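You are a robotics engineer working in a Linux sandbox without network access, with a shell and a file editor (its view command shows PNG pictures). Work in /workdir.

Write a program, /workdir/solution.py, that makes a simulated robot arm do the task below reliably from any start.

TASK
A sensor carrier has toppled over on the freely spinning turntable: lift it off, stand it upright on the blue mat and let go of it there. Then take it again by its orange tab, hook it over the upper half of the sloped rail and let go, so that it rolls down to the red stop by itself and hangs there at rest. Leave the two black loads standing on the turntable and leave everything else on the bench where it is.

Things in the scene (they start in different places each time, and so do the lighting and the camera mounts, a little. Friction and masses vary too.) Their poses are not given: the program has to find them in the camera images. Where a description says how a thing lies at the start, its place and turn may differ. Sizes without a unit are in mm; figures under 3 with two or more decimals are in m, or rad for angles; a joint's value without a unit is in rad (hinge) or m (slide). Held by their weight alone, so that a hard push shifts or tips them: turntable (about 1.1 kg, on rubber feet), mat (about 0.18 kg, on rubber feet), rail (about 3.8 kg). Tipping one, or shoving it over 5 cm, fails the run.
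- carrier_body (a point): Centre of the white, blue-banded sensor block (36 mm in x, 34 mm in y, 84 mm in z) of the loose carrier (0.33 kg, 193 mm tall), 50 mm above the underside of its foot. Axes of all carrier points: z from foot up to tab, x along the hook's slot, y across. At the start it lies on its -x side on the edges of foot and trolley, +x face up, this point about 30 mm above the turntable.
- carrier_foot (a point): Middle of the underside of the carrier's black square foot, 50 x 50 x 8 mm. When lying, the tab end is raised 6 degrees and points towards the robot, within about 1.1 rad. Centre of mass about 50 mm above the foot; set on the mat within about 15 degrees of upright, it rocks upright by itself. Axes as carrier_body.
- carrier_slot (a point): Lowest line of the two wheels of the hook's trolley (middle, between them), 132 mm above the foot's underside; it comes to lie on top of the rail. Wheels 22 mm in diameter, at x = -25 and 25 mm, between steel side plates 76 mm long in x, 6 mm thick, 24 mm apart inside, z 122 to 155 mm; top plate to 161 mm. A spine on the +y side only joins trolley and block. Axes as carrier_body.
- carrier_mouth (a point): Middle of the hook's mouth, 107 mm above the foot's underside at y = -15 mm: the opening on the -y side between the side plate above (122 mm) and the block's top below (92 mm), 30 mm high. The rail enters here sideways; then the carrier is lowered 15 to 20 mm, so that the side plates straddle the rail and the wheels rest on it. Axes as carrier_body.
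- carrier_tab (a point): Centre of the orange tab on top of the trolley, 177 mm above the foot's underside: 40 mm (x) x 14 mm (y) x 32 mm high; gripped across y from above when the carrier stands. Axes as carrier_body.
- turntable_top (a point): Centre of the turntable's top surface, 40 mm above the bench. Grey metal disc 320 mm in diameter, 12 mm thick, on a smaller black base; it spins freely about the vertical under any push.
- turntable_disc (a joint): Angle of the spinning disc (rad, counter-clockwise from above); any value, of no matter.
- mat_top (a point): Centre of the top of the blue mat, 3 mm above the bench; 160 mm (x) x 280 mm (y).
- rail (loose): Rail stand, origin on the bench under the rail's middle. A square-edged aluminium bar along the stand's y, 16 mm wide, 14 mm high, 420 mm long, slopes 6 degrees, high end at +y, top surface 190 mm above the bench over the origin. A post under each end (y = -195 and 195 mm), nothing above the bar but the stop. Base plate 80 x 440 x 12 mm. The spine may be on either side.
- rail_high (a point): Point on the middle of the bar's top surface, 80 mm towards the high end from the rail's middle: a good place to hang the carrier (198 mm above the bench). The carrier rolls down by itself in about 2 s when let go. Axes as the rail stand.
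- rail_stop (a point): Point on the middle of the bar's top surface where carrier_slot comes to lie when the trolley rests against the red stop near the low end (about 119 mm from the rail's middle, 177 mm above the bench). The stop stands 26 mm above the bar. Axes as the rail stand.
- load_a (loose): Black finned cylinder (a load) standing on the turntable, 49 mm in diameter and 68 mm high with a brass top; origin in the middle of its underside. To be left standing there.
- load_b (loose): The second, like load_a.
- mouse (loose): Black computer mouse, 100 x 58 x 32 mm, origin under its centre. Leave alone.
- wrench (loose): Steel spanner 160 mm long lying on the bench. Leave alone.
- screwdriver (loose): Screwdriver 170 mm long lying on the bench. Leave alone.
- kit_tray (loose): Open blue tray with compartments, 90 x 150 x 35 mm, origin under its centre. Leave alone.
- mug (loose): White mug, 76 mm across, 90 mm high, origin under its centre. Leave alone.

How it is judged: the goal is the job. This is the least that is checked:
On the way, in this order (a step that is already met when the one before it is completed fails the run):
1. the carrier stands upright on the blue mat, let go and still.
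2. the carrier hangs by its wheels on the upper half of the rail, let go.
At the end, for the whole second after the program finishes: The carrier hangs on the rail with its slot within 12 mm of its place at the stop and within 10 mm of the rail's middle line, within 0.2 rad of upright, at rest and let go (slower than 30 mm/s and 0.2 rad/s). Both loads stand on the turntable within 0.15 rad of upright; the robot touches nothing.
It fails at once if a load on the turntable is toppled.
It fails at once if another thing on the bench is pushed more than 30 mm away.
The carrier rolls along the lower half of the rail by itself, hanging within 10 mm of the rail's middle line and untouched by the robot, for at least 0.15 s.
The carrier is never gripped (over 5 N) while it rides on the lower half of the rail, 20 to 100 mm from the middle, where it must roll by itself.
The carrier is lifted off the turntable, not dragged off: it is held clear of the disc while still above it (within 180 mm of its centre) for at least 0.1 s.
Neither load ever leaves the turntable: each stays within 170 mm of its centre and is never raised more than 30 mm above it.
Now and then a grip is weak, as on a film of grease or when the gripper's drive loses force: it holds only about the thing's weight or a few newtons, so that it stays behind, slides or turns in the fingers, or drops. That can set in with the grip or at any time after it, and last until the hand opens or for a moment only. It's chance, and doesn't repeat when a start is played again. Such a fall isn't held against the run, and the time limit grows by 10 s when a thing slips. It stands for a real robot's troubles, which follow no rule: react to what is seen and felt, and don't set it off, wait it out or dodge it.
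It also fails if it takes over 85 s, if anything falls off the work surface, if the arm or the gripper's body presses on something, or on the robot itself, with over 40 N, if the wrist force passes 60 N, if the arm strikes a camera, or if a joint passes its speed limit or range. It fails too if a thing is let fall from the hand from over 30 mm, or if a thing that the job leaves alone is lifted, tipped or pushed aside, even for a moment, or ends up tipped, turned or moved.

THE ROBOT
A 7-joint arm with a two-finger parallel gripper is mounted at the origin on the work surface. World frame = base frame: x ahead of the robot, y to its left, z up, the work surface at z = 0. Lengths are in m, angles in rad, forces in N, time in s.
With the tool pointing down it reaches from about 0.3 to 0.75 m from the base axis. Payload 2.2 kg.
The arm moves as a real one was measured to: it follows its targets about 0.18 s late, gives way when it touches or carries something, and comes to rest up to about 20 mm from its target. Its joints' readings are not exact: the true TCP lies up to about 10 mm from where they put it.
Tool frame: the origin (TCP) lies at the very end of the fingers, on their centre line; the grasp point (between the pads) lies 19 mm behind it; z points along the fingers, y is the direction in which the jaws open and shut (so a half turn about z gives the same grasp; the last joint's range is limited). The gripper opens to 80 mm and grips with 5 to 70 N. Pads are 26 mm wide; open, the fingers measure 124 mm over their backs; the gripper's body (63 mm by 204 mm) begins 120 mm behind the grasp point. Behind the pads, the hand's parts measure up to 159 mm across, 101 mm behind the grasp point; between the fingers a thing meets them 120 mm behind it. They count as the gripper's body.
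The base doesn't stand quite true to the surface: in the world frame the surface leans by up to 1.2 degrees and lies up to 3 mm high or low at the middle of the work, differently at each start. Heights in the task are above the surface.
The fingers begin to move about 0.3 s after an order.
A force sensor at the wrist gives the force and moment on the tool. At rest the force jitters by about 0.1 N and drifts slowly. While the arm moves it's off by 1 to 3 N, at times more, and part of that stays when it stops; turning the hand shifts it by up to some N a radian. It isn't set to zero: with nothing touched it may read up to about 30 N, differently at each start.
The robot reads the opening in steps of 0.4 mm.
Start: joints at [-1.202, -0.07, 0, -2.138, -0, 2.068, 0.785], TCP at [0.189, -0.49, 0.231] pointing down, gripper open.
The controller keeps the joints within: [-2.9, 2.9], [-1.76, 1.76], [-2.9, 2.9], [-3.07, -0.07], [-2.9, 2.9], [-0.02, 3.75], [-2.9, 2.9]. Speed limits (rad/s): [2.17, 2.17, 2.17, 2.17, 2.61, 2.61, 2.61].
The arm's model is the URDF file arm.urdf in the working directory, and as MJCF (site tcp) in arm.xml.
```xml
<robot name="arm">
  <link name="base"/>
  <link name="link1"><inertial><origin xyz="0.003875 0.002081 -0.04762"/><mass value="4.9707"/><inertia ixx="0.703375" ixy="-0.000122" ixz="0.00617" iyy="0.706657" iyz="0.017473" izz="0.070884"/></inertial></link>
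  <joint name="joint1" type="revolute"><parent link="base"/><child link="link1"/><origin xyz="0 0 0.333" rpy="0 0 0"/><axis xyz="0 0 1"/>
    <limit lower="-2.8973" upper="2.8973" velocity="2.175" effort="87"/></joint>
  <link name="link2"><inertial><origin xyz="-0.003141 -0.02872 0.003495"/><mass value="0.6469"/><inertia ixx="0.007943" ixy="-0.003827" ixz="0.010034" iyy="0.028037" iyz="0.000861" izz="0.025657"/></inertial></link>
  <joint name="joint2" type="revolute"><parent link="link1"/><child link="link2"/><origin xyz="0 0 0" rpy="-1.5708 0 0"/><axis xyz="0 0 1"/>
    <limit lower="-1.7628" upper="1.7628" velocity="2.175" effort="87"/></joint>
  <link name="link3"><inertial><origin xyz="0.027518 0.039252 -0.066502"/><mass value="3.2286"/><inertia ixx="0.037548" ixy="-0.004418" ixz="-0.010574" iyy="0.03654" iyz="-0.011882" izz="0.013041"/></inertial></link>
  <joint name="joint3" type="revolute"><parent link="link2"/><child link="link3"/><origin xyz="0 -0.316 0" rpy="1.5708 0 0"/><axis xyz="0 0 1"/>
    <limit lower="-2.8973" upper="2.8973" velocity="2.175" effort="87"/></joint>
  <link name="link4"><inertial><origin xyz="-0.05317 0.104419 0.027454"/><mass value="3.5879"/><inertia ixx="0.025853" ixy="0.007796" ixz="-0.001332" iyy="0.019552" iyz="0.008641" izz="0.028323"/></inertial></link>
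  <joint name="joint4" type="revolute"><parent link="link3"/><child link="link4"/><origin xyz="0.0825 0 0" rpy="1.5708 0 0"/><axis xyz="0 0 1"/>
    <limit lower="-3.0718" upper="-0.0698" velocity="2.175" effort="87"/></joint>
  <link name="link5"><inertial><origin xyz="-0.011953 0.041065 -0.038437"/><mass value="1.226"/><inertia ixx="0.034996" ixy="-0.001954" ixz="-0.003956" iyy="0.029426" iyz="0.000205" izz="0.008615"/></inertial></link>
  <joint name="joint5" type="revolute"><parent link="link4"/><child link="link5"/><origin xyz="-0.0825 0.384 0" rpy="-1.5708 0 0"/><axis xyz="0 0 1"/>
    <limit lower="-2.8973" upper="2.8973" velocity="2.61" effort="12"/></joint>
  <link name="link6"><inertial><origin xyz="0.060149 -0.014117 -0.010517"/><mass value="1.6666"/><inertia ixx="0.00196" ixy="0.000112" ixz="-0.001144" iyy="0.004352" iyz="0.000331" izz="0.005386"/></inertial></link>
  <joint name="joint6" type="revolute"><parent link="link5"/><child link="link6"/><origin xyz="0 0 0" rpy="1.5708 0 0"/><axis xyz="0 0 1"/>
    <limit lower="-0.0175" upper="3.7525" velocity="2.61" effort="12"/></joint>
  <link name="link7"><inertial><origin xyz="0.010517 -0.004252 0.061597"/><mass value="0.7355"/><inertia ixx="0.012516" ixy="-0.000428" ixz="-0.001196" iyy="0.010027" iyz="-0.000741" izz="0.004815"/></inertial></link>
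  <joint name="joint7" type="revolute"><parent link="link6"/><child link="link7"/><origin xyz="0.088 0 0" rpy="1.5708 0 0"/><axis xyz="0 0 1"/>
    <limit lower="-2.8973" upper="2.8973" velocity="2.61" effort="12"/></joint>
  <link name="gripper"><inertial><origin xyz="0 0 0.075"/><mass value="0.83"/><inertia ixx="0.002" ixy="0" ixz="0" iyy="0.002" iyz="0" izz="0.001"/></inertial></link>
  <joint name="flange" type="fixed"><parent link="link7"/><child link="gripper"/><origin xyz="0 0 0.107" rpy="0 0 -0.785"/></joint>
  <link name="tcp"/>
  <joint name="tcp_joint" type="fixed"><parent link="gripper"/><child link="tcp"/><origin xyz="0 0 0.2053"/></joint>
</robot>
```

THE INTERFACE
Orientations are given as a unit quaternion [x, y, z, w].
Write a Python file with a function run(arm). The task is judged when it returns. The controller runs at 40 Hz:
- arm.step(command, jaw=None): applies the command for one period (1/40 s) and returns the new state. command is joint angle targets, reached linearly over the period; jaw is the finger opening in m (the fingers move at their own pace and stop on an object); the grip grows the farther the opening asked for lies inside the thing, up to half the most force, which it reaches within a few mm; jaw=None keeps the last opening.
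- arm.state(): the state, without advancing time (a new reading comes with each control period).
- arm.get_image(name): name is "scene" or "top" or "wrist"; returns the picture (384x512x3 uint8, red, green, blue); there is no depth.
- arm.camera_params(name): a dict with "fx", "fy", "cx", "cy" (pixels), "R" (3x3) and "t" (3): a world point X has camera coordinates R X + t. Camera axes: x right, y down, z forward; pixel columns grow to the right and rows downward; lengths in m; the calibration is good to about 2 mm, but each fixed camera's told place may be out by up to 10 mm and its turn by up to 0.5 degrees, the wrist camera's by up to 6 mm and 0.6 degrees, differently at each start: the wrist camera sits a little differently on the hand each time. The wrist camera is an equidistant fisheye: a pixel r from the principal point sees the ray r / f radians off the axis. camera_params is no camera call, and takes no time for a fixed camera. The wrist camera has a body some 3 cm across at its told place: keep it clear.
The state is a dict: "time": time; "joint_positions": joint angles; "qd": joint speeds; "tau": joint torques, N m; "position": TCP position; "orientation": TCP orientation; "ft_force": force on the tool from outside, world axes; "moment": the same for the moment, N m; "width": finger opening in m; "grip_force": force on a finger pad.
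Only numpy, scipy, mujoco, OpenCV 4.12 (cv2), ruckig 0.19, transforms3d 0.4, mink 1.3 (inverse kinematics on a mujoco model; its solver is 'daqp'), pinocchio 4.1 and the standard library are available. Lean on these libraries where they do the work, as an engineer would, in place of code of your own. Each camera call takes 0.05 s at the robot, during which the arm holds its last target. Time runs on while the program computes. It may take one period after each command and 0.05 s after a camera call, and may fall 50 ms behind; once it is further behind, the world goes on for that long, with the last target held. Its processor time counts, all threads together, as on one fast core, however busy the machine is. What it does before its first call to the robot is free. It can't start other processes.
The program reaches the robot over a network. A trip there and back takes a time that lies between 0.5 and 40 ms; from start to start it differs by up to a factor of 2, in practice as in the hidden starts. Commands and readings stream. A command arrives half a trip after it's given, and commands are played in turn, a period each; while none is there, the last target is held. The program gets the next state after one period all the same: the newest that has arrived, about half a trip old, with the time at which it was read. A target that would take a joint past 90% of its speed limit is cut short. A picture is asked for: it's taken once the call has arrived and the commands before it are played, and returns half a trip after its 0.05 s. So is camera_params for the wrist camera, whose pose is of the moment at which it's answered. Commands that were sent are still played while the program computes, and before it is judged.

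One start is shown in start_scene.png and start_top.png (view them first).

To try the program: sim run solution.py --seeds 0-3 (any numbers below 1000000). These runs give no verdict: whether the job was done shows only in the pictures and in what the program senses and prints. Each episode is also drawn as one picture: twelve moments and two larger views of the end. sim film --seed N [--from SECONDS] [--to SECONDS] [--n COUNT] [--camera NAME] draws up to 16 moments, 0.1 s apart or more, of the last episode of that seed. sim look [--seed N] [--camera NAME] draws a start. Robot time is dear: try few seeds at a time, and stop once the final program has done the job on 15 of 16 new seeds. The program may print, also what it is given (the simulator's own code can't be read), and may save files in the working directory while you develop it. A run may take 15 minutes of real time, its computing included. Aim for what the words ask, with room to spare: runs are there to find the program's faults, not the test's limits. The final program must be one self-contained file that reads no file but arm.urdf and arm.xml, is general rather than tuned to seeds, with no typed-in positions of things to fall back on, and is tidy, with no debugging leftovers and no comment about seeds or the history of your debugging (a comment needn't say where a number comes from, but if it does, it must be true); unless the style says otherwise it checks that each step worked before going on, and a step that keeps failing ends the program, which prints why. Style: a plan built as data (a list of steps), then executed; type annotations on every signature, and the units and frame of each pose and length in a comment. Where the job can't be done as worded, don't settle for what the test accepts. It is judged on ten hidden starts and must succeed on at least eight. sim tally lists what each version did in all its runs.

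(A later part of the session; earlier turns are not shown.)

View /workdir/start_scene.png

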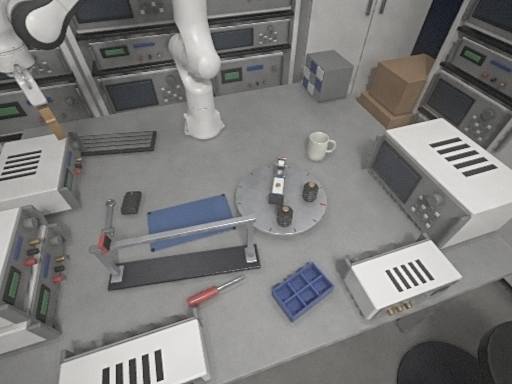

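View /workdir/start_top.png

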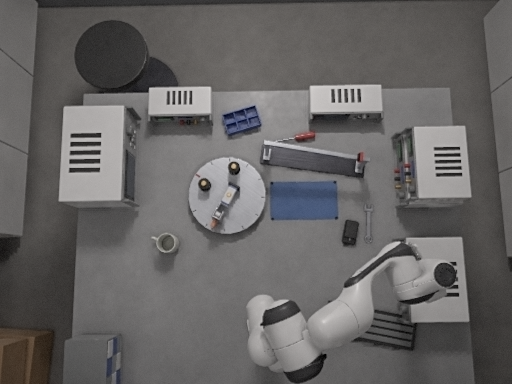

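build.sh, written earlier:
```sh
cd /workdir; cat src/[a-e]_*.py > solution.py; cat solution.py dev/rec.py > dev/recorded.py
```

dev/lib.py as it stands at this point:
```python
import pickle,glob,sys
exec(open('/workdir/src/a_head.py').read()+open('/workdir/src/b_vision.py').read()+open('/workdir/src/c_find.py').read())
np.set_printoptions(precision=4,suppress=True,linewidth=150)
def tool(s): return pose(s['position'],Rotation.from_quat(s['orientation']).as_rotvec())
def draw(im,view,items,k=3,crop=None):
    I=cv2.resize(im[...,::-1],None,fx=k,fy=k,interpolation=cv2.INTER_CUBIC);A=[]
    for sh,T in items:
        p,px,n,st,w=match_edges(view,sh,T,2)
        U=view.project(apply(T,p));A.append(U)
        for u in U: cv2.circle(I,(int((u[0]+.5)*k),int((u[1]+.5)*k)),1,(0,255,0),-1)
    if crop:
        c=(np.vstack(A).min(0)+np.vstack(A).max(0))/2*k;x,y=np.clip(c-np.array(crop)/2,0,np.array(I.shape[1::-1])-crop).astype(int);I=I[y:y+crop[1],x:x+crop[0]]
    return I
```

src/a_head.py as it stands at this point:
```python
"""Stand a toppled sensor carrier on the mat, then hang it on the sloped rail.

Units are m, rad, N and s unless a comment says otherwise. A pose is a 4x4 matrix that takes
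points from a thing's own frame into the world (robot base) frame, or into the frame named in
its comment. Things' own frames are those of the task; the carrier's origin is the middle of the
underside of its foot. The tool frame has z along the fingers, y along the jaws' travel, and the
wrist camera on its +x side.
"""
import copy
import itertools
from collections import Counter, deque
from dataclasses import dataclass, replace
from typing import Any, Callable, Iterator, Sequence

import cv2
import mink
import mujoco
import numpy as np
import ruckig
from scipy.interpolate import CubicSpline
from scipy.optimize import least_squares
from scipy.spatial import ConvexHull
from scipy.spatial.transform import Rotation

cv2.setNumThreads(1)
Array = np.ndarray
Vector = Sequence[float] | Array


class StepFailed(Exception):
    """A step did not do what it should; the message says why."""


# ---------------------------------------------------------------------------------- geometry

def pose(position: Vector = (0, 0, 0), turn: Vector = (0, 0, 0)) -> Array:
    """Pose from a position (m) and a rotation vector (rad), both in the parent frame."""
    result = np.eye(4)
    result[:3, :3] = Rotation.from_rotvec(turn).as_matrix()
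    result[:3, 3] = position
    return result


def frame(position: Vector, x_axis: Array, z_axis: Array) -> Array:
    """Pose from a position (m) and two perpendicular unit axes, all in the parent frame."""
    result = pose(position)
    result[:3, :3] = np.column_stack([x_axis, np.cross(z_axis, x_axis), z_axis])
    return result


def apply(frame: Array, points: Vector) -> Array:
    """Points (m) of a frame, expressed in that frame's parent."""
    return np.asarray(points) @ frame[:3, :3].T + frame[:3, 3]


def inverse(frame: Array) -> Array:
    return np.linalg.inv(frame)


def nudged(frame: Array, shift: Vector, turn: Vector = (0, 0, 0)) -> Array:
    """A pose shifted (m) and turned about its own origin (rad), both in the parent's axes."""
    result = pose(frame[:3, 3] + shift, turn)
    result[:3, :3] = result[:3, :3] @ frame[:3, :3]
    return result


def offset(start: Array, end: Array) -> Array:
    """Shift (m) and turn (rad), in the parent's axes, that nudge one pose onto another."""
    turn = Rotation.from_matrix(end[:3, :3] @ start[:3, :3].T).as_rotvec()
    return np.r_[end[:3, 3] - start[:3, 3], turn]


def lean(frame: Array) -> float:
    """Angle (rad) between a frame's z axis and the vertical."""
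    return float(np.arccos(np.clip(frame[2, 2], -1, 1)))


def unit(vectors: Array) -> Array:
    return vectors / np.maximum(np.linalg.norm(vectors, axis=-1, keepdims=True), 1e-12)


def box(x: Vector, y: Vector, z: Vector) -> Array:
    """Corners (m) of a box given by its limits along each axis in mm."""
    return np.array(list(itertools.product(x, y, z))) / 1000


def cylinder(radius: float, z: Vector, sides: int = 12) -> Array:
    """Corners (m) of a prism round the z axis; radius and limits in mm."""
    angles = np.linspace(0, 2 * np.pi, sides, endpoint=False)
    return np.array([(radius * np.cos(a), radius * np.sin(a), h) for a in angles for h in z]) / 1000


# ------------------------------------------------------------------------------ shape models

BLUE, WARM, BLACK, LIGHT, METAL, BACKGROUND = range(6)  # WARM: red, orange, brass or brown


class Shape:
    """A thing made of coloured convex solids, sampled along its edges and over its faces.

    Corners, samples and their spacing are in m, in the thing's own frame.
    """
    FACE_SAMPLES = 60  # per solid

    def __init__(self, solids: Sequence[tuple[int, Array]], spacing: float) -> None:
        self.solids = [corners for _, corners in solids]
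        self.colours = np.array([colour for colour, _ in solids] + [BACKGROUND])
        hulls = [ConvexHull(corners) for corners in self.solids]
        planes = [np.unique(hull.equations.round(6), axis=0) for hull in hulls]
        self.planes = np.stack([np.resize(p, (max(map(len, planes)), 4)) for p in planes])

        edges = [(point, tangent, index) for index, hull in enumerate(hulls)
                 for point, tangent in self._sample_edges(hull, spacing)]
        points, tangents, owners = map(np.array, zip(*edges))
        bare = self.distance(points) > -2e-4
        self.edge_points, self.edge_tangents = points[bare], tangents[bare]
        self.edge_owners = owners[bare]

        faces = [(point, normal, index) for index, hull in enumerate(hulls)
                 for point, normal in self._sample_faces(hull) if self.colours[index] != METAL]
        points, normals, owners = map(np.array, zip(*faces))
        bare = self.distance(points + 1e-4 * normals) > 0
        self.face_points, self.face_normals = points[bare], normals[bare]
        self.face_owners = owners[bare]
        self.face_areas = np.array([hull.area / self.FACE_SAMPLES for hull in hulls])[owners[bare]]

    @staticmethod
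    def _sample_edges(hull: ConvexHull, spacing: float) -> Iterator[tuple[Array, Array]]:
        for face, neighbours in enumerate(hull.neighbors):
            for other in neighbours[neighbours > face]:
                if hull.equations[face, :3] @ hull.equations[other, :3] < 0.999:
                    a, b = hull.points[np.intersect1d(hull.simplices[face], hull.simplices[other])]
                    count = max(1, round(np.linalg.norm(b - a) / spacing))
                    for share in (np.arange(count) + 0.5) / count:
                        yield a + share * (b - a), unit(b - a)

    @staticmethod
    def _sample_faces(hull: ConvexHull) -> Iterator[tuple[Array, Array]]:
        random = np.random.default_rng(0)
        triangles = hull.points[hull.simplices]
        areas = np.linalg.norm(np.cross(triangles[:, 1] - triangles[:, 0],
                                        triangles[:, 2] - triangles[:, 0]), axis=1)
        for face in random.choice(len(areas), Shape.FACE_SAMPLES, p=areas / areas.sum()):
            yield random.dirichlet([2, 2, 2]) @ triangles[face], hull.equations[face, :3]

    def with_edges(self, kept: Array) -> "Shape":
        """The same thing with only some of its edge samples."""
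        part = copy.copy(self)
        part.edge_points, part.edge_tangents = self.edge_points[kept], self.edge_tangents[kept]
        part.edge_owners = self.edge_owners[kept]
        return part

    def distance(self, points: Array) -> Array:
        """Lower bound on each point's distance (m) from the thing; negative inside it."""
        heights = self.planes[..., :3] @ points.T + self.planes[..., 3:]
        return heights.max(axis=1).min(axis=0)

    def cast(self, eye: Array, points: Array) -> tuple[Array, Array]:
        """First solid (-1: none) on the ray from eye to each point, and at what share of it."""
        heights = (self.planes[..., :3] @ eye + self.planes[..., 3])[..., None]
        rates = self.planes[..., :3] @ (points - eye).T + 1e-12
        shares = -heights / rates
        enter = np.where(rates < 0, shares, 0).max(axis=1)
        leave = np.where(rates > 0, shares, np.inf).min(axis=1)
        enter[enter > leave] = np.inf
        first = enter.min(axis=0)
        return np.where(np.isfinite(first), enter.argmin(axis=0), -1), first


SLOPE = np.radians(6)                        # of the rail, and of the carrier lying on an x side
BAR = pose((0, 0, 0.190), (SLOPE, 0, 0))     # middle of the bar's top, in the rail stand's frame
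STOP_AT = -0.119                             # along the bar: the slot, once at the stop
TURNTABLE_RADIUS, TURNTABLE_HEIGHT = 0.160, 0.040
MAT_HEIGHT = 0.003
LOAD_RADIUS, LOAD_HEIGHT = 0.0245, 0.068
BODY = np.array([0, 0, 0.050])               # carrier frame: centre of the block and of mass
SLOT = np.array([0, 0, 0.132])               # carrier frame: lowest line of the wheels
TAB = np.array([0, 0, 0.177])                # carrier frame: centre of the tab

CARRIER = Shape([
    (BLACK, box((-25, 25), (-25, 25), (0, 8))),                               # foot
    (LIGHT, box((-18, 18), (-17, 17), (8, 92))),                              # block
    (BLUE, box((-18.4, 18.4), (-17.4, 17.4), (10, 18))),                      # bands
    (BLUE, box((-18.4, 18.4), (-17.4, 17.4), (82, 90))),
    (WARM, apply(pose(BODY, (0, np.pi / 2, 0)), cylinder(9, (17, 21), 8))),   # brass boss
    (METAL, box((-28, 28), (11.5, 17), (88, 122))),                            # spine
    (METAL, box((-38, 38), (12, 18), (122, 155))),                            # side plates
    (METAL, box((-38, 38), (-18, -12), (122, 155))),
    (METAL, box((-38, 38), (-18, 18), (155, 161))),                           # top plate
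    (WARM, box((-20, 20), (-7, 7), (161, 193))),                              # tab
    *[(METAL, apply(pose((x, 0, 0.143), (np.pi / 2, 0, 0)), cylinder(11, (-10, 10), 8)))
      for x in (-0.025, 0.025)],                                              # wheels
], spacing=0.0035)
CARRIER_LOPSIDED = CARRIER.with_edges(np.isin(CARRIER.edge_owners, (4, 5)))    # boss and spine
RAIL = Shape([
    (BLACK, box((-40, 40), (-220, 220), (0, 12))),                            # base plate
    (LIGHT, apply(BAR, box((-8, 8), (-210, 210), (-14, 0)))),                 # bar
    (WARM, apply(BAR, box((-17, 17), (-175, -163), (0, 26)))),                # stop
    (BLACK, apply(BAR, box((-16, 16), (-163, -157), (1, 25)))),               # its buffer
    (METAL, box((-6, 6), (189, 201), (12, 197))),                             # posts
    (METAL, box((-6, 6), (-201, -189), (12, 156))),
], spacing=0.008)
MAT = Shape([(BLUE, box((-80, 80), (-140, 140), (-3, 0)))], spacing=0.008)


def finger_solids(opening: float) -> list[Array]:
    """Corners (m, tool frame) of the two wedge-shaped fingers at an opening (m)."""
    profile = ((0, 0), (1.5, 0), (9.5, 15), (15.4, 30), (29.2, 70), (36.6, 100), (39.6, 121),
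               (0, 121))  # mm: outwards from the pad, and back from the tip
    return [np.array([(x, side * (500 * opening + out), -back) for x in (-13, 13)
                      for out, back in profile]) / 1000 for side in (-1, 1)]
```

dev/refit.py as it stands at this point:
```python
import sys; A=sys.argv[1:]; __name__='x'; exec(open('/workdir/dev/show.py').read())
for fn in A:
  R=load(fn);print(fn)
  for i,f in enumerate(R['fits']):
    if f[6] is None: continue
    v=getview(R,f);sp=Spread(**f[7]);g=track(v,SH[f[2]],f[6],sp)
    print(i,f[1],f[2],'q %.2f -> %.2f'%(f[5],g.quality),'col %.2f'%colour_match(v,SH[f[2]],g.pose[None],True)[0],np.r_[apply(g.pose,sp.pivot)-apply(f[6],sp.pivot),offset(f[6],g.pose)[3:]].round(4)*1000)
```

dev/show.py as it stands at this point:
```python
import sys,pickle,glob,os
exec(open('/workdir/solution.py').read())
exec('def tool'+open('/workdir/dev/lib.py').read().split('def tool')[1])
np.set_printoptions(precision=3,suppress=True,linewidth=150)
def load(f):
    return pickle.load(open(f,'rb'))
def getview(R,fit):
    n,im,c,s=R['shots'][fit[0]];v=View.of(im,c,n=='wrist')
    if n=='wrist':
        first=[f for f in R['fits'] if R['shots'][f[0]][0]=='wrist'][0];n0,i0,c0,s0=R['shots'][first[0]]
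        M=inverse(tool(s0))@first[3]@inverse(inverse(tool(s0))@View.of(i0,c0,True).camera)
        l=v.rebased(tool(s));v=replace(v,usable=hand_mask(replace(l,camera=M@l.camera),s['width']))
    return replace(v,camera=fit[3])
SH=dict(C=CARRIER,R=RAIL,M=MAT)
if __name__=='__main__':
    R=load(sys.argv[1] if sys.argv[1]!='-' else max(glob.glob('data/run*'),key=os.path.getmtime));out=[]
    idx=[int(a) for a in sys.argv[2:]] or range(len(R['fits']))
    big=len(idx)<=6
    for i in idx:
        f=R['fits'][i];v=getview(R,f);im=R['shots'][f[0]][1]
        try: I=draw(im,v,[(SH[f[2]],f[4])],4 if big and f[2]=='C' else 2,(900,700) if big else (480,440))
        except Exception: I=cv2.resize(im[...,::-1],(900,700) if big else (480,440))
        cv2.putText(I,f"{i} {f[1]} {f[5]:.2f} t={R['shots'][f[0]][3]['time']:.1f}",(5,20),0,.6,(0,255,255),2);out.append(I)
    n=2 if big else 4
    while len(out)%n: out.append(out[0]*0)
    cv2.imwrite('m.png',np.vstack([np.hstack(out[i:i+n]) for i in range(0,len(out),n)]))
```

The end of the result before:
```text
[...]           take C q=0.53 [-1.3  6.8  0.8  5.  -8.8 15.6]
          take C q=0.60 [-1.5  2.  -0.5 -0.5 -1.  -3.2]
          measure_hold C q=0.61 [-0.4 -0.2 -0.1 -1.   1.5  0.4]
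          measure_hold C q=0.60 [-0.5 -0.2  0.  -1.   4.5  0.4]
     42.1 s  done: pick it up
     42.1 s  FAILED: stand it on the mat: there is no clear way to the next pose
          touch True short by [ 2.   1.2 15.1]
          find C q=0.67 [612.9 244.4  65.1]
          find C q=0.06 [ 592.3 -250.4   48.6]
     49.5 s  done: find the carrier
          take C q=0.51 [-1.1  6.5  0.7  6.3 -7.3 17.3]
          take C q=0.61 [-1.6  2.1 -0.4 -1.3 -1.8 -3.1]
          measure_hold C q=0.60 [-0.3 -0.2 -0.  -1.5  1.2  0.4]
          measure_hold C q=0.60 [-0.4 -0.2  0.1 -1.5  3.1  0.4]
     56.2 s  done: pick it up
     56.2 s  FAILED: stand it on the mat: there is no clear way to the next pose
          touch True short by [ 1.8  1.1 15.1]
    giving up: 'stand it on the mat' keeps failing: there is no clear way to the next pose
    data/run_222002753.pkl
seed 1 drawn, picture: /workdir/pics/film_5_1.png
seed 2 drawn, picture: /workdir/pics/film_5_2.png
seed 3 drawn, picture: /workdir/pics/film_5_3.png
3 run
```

```bash
cd /workdir; sim film --seed 2 --from 30 --to 47 --n 16 --camera wrist; sim film --seed 1 --from 20 --to 38 --n 12 --camera wrist; python dev/show.py data/run_222002753.pkl 1 2 3 4 6 8
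```

```text
picture: /workdir/pics/part_0_2.png
picture: /workdir/pics/part_1_1.png
```

View /workdir/pics/part_0_2.png

View /workdir/pics/part_1_1.png

View /workdir/m.png

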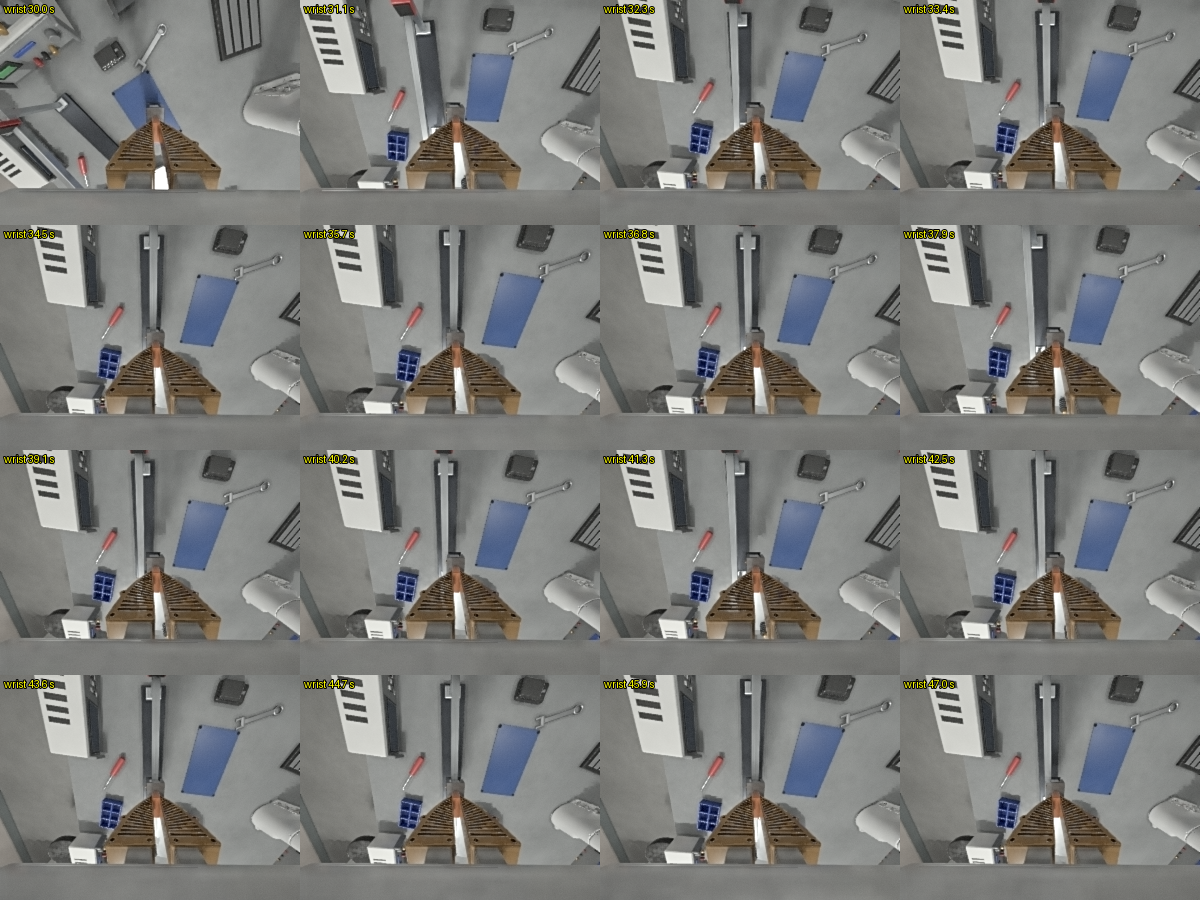

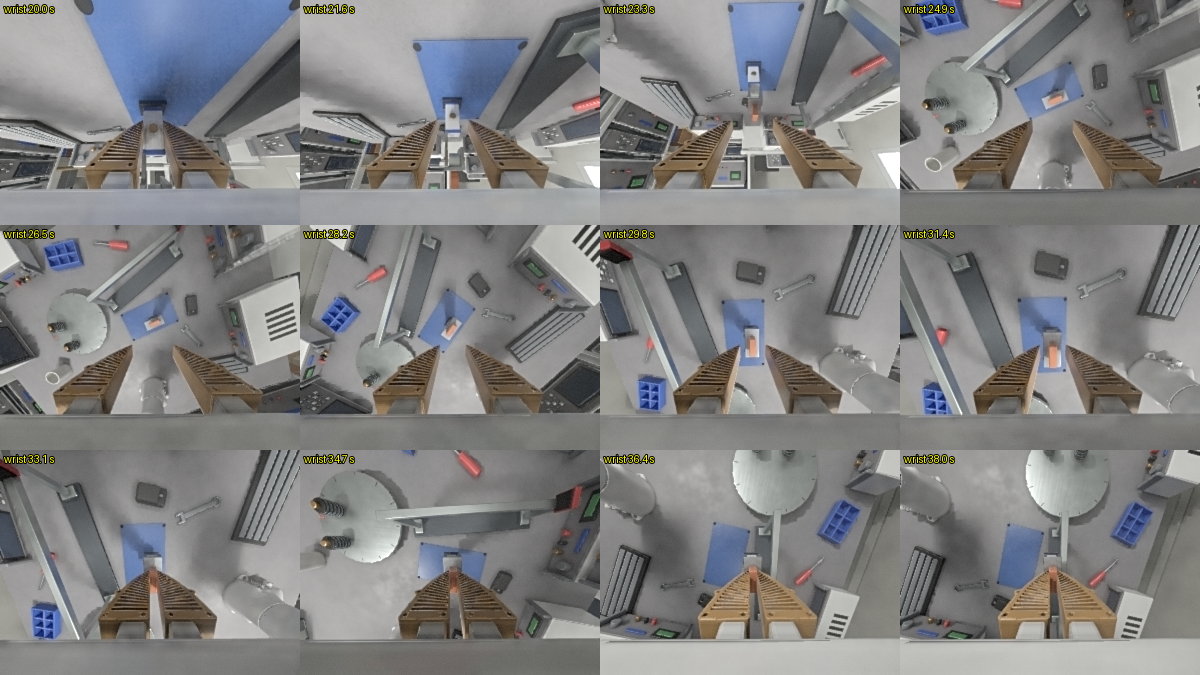

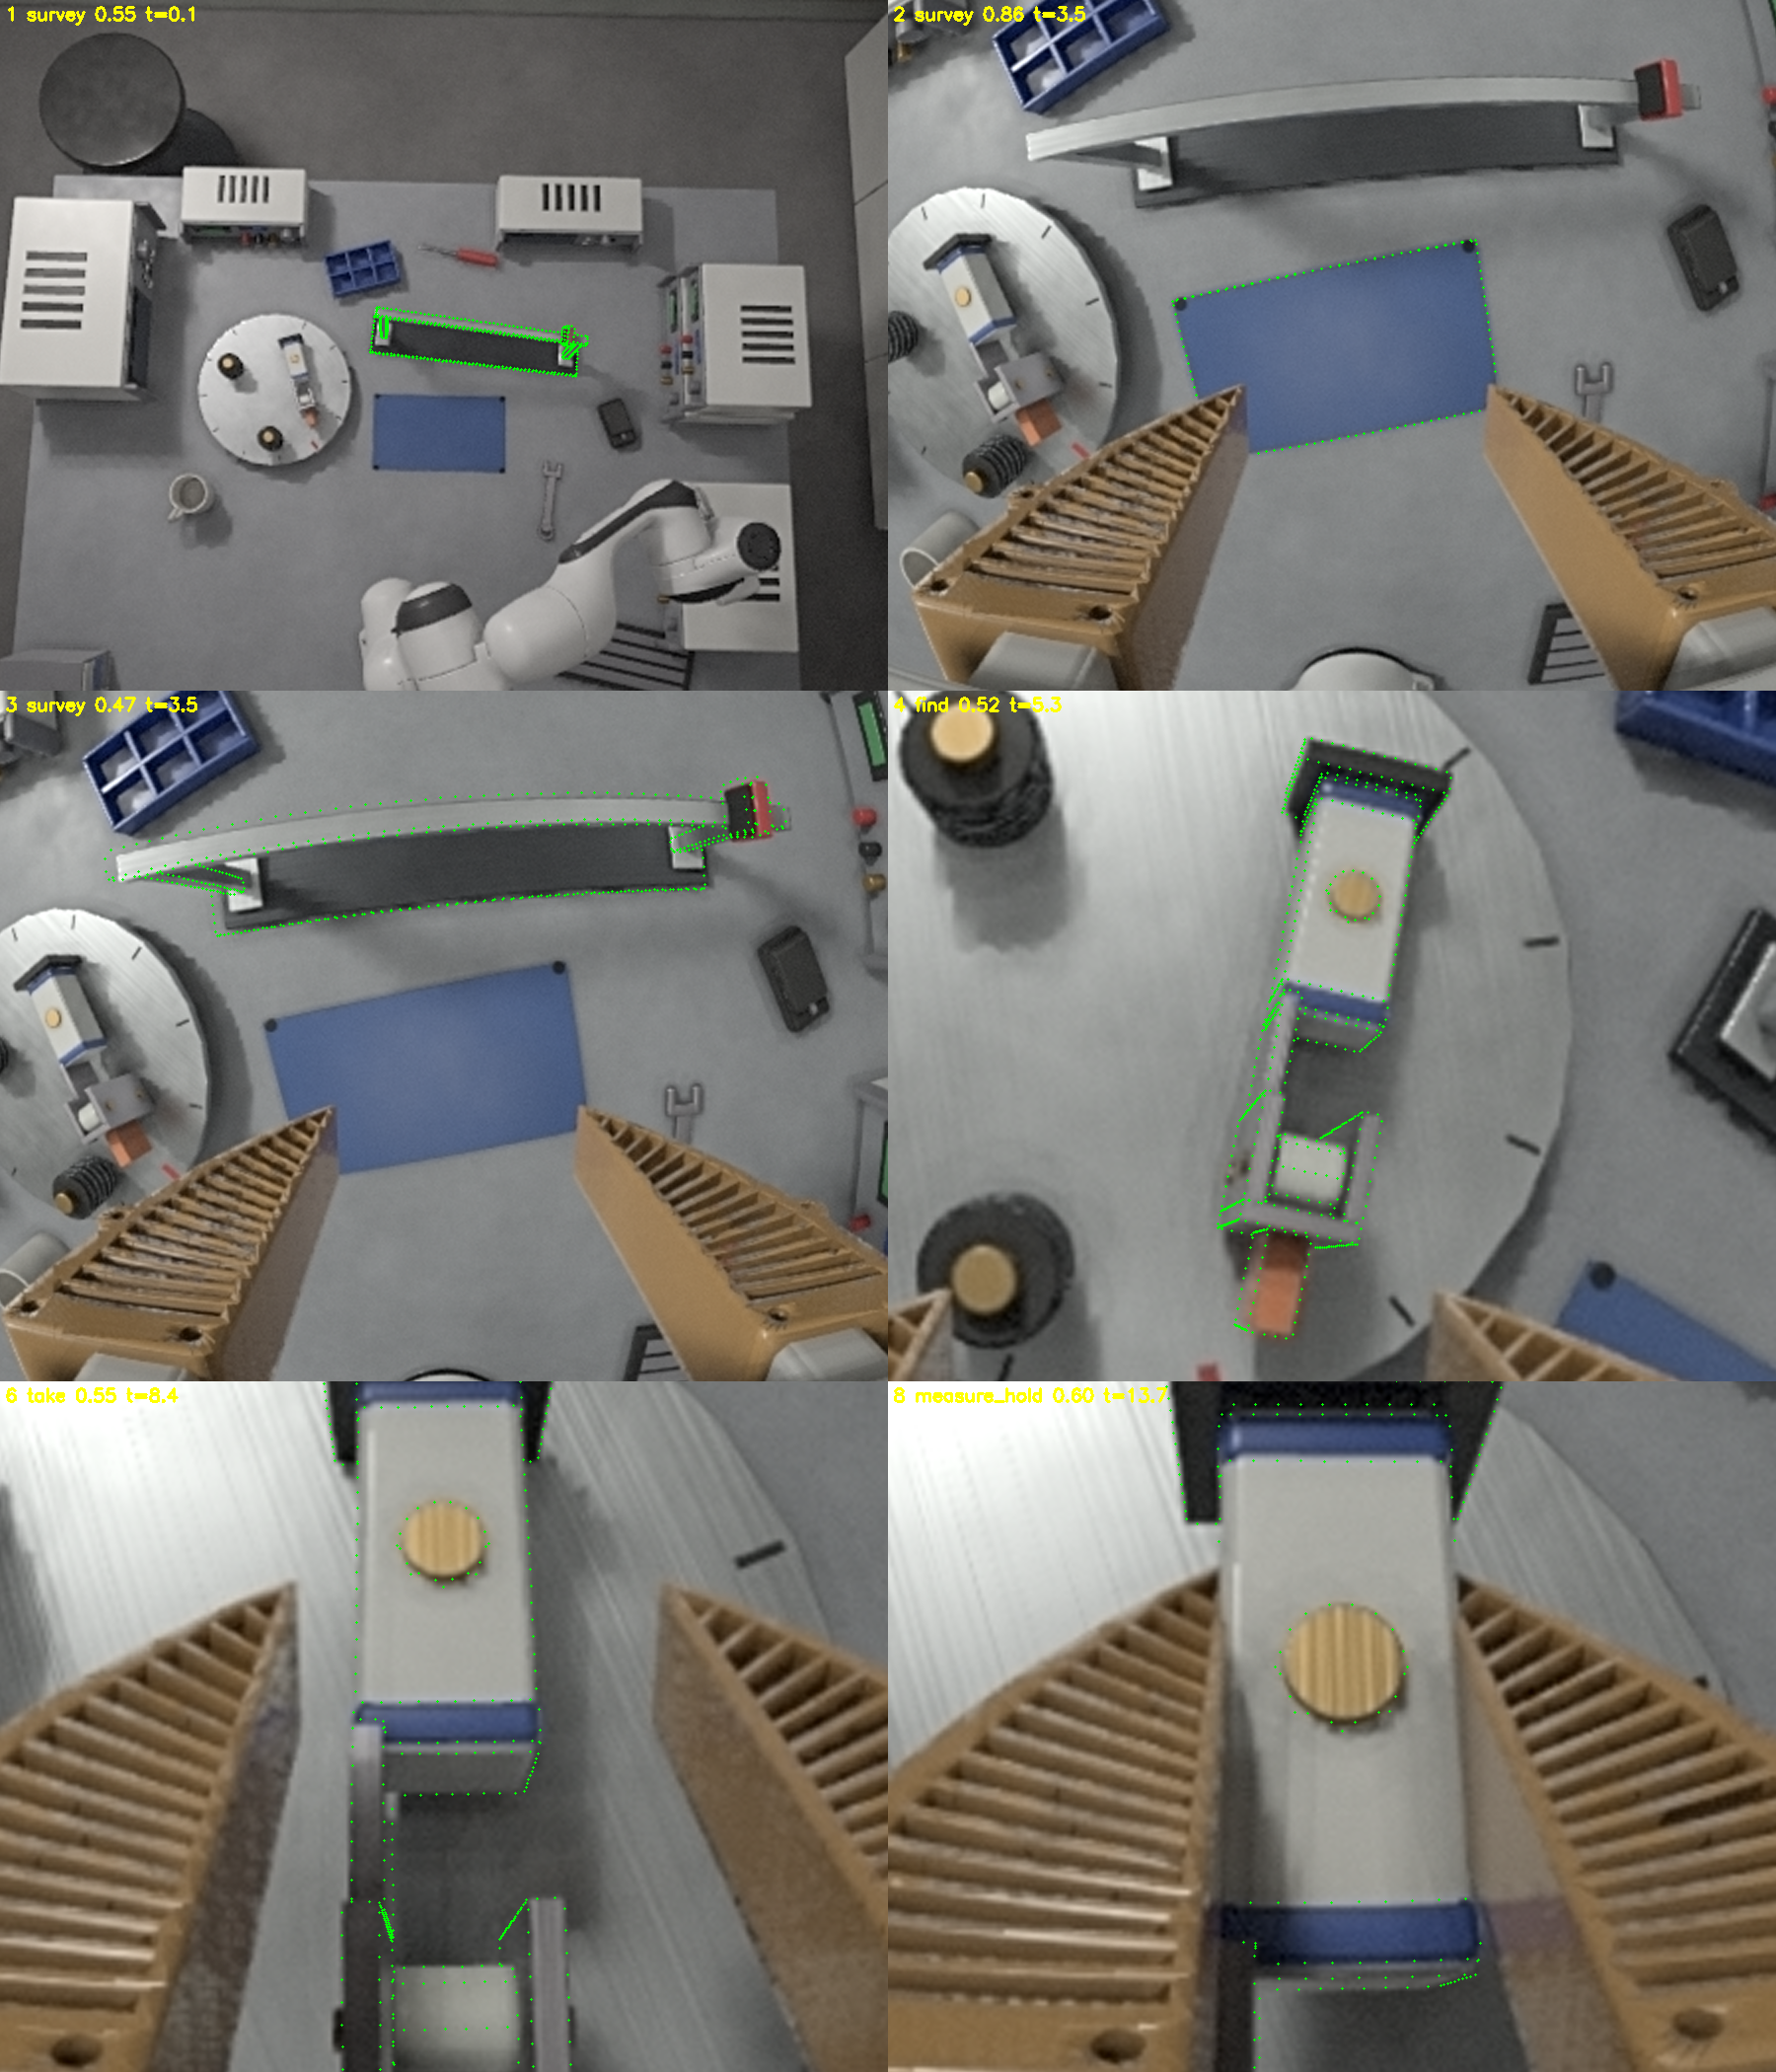

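```bash
cd /workdir; sed -i "s/^if __name__=='__main__':/if sys.argv[0].endswith('show.py'):/" dev/show.py; sed -i "s/ __name__='x';//" dev/refit.py dev/plot.py
python - <<'E'
s=open('src/a_head.py').read()
s=s.replace("count = max(1, round(np.linalg.norm(b - a) / spacing))","length = np.linalg.norm(b - a)\n                    count = round(max(1, length / spacing, min(length, 0.04) / 0.004))")
open('src/a_head.py','w').write(s)
E
sh build.sh; cat > dev/t6.py <<'E'
import sys; exec(open('/workdir/dev/show.py').read())
out=[]
NS=RAIL.with_edges(np.isin(RAIL.edge_owners,(0,1)))
for fn in ['data/run_222002753.pkl','data/run_221695259.pkl']:
    R=load(fn);f=R['fits'][3];v=getview(R,f);g=track(v,NS,f[6],ON_BENCH);print(g.quality,offset(f[6],g.pose)*1000,g.pose[:3,3],R['fits'][2][4][:3,3])
    im=R['shots'][f[0]][1];I=draw(im,v,[(RAIL,g.pose)],7)
    for y in (.19,-.18):
        c=(v.project(apply(g.pose,(0,y,.12)))*7).astype(int);x0=np.clip(c[0]-450,0,512*7-900);y0=max(0,c[1]-300);out.append(I[y0:y0+600,x0:x0+900])
cv2.imwrite('m.png',np.vstack([np.hstack(out[i:i+2]) for i in (0,2)]))
R=load('data/run_222002753.pkl');F=R['fits'];K=Kinematics()
s=R['shots'][F[8][0]][3];v=getview(R,F[4]);tt=find_turntable(getview(R,F[0]))+(F[2][4]-F[0][4])[:3,3]*(1,1,0)
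class Rb: kinematics=K;target=s['joint_positions']
job=Job(Rb(),tt,find_loads(v,tt),F[2][4],F[3][4],F[4][4],F[8][4]);print(job.loads,tt)
b,j=plan_berth(job,job.held,headings(12),Rb.target);print(Rb.target,j,b@job.held)
room=Clearance(job.obstacles(.012),.034,job.held)
for q in (Rb.target,j):
    print(room.along(q[None]),[ (None if (p:=K.line(q,nudged(K.tool(q),r*UP))) is None else round(room.along(p),3)) for r in (.03,.06,.1,.15,.21)])
for u in np.linspace(0,1,11): q=Rb.target+(j-Rb.target)*u;print(K.tool(q)[:3,3],room.along(q[None]))
E
python dev/t6.py
```

View /workdir/m.png

```text
0.4161540693639715 [-3.576 -2.838  2.06  -0.01  14.356 -7.457] [ 0.601 -0.155  0.003] [ 0.417 -0.08  -0.004]
0.6313547951027388 [ 0.227 -0.623 -0.957 -0.548  6.461  3.46 ] [ 0.687 -0.217 -0.   ] [ 0.511 -0.217  0.002]
[array([0.542, 0.363, 0.04 ]), array([0.397, 0.275, 0.04 ])] [0.499 0.27  0.04 ]
[ 0.599  0.243 -0.003 -2.481  0.788  3.4    0.25 ] [ 0.254  0.157  0.015 -2.544 -1.017  2.082  0.292] [[ 0.    -1.    -0.     0.397]
 [ 1.     0.    -0.    -0.079]
 [-0.    -0.     1.    -0.004]
 [ 0.     0.     0.     1.   ]]
0.031833795579149324 [0.032, 0.032, 0.032, 0.032, 0.032]
0.025603493163666415 [0.026, 0.026, 0.026, 0.026, 0.026]
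[0.568 0.244 0.094] 0.031833795579149324
[0.548 0.261 0.074] 0.015088681003452668
[0.521 0.265 0.053] -0.009639277343458763
[0.492 0.255 0.033] -0.03366120011189323
[0.461 0.232 0.015] -0.04442370751338083
[0.433 0.196 0.002] -0.06045083646874122
[ 0.411  0.148 -0.005] -0.04065937918878895
[ 0.395  0.092 -0.004] -0.04085646394261502
[0.387 0.031 0.007] -0.03040353055606941
[ 0.388 -0.032  0.029] -0.008333442977886935
[ 0.397 -0.092  0.06 ] 0.025603493163666478
```

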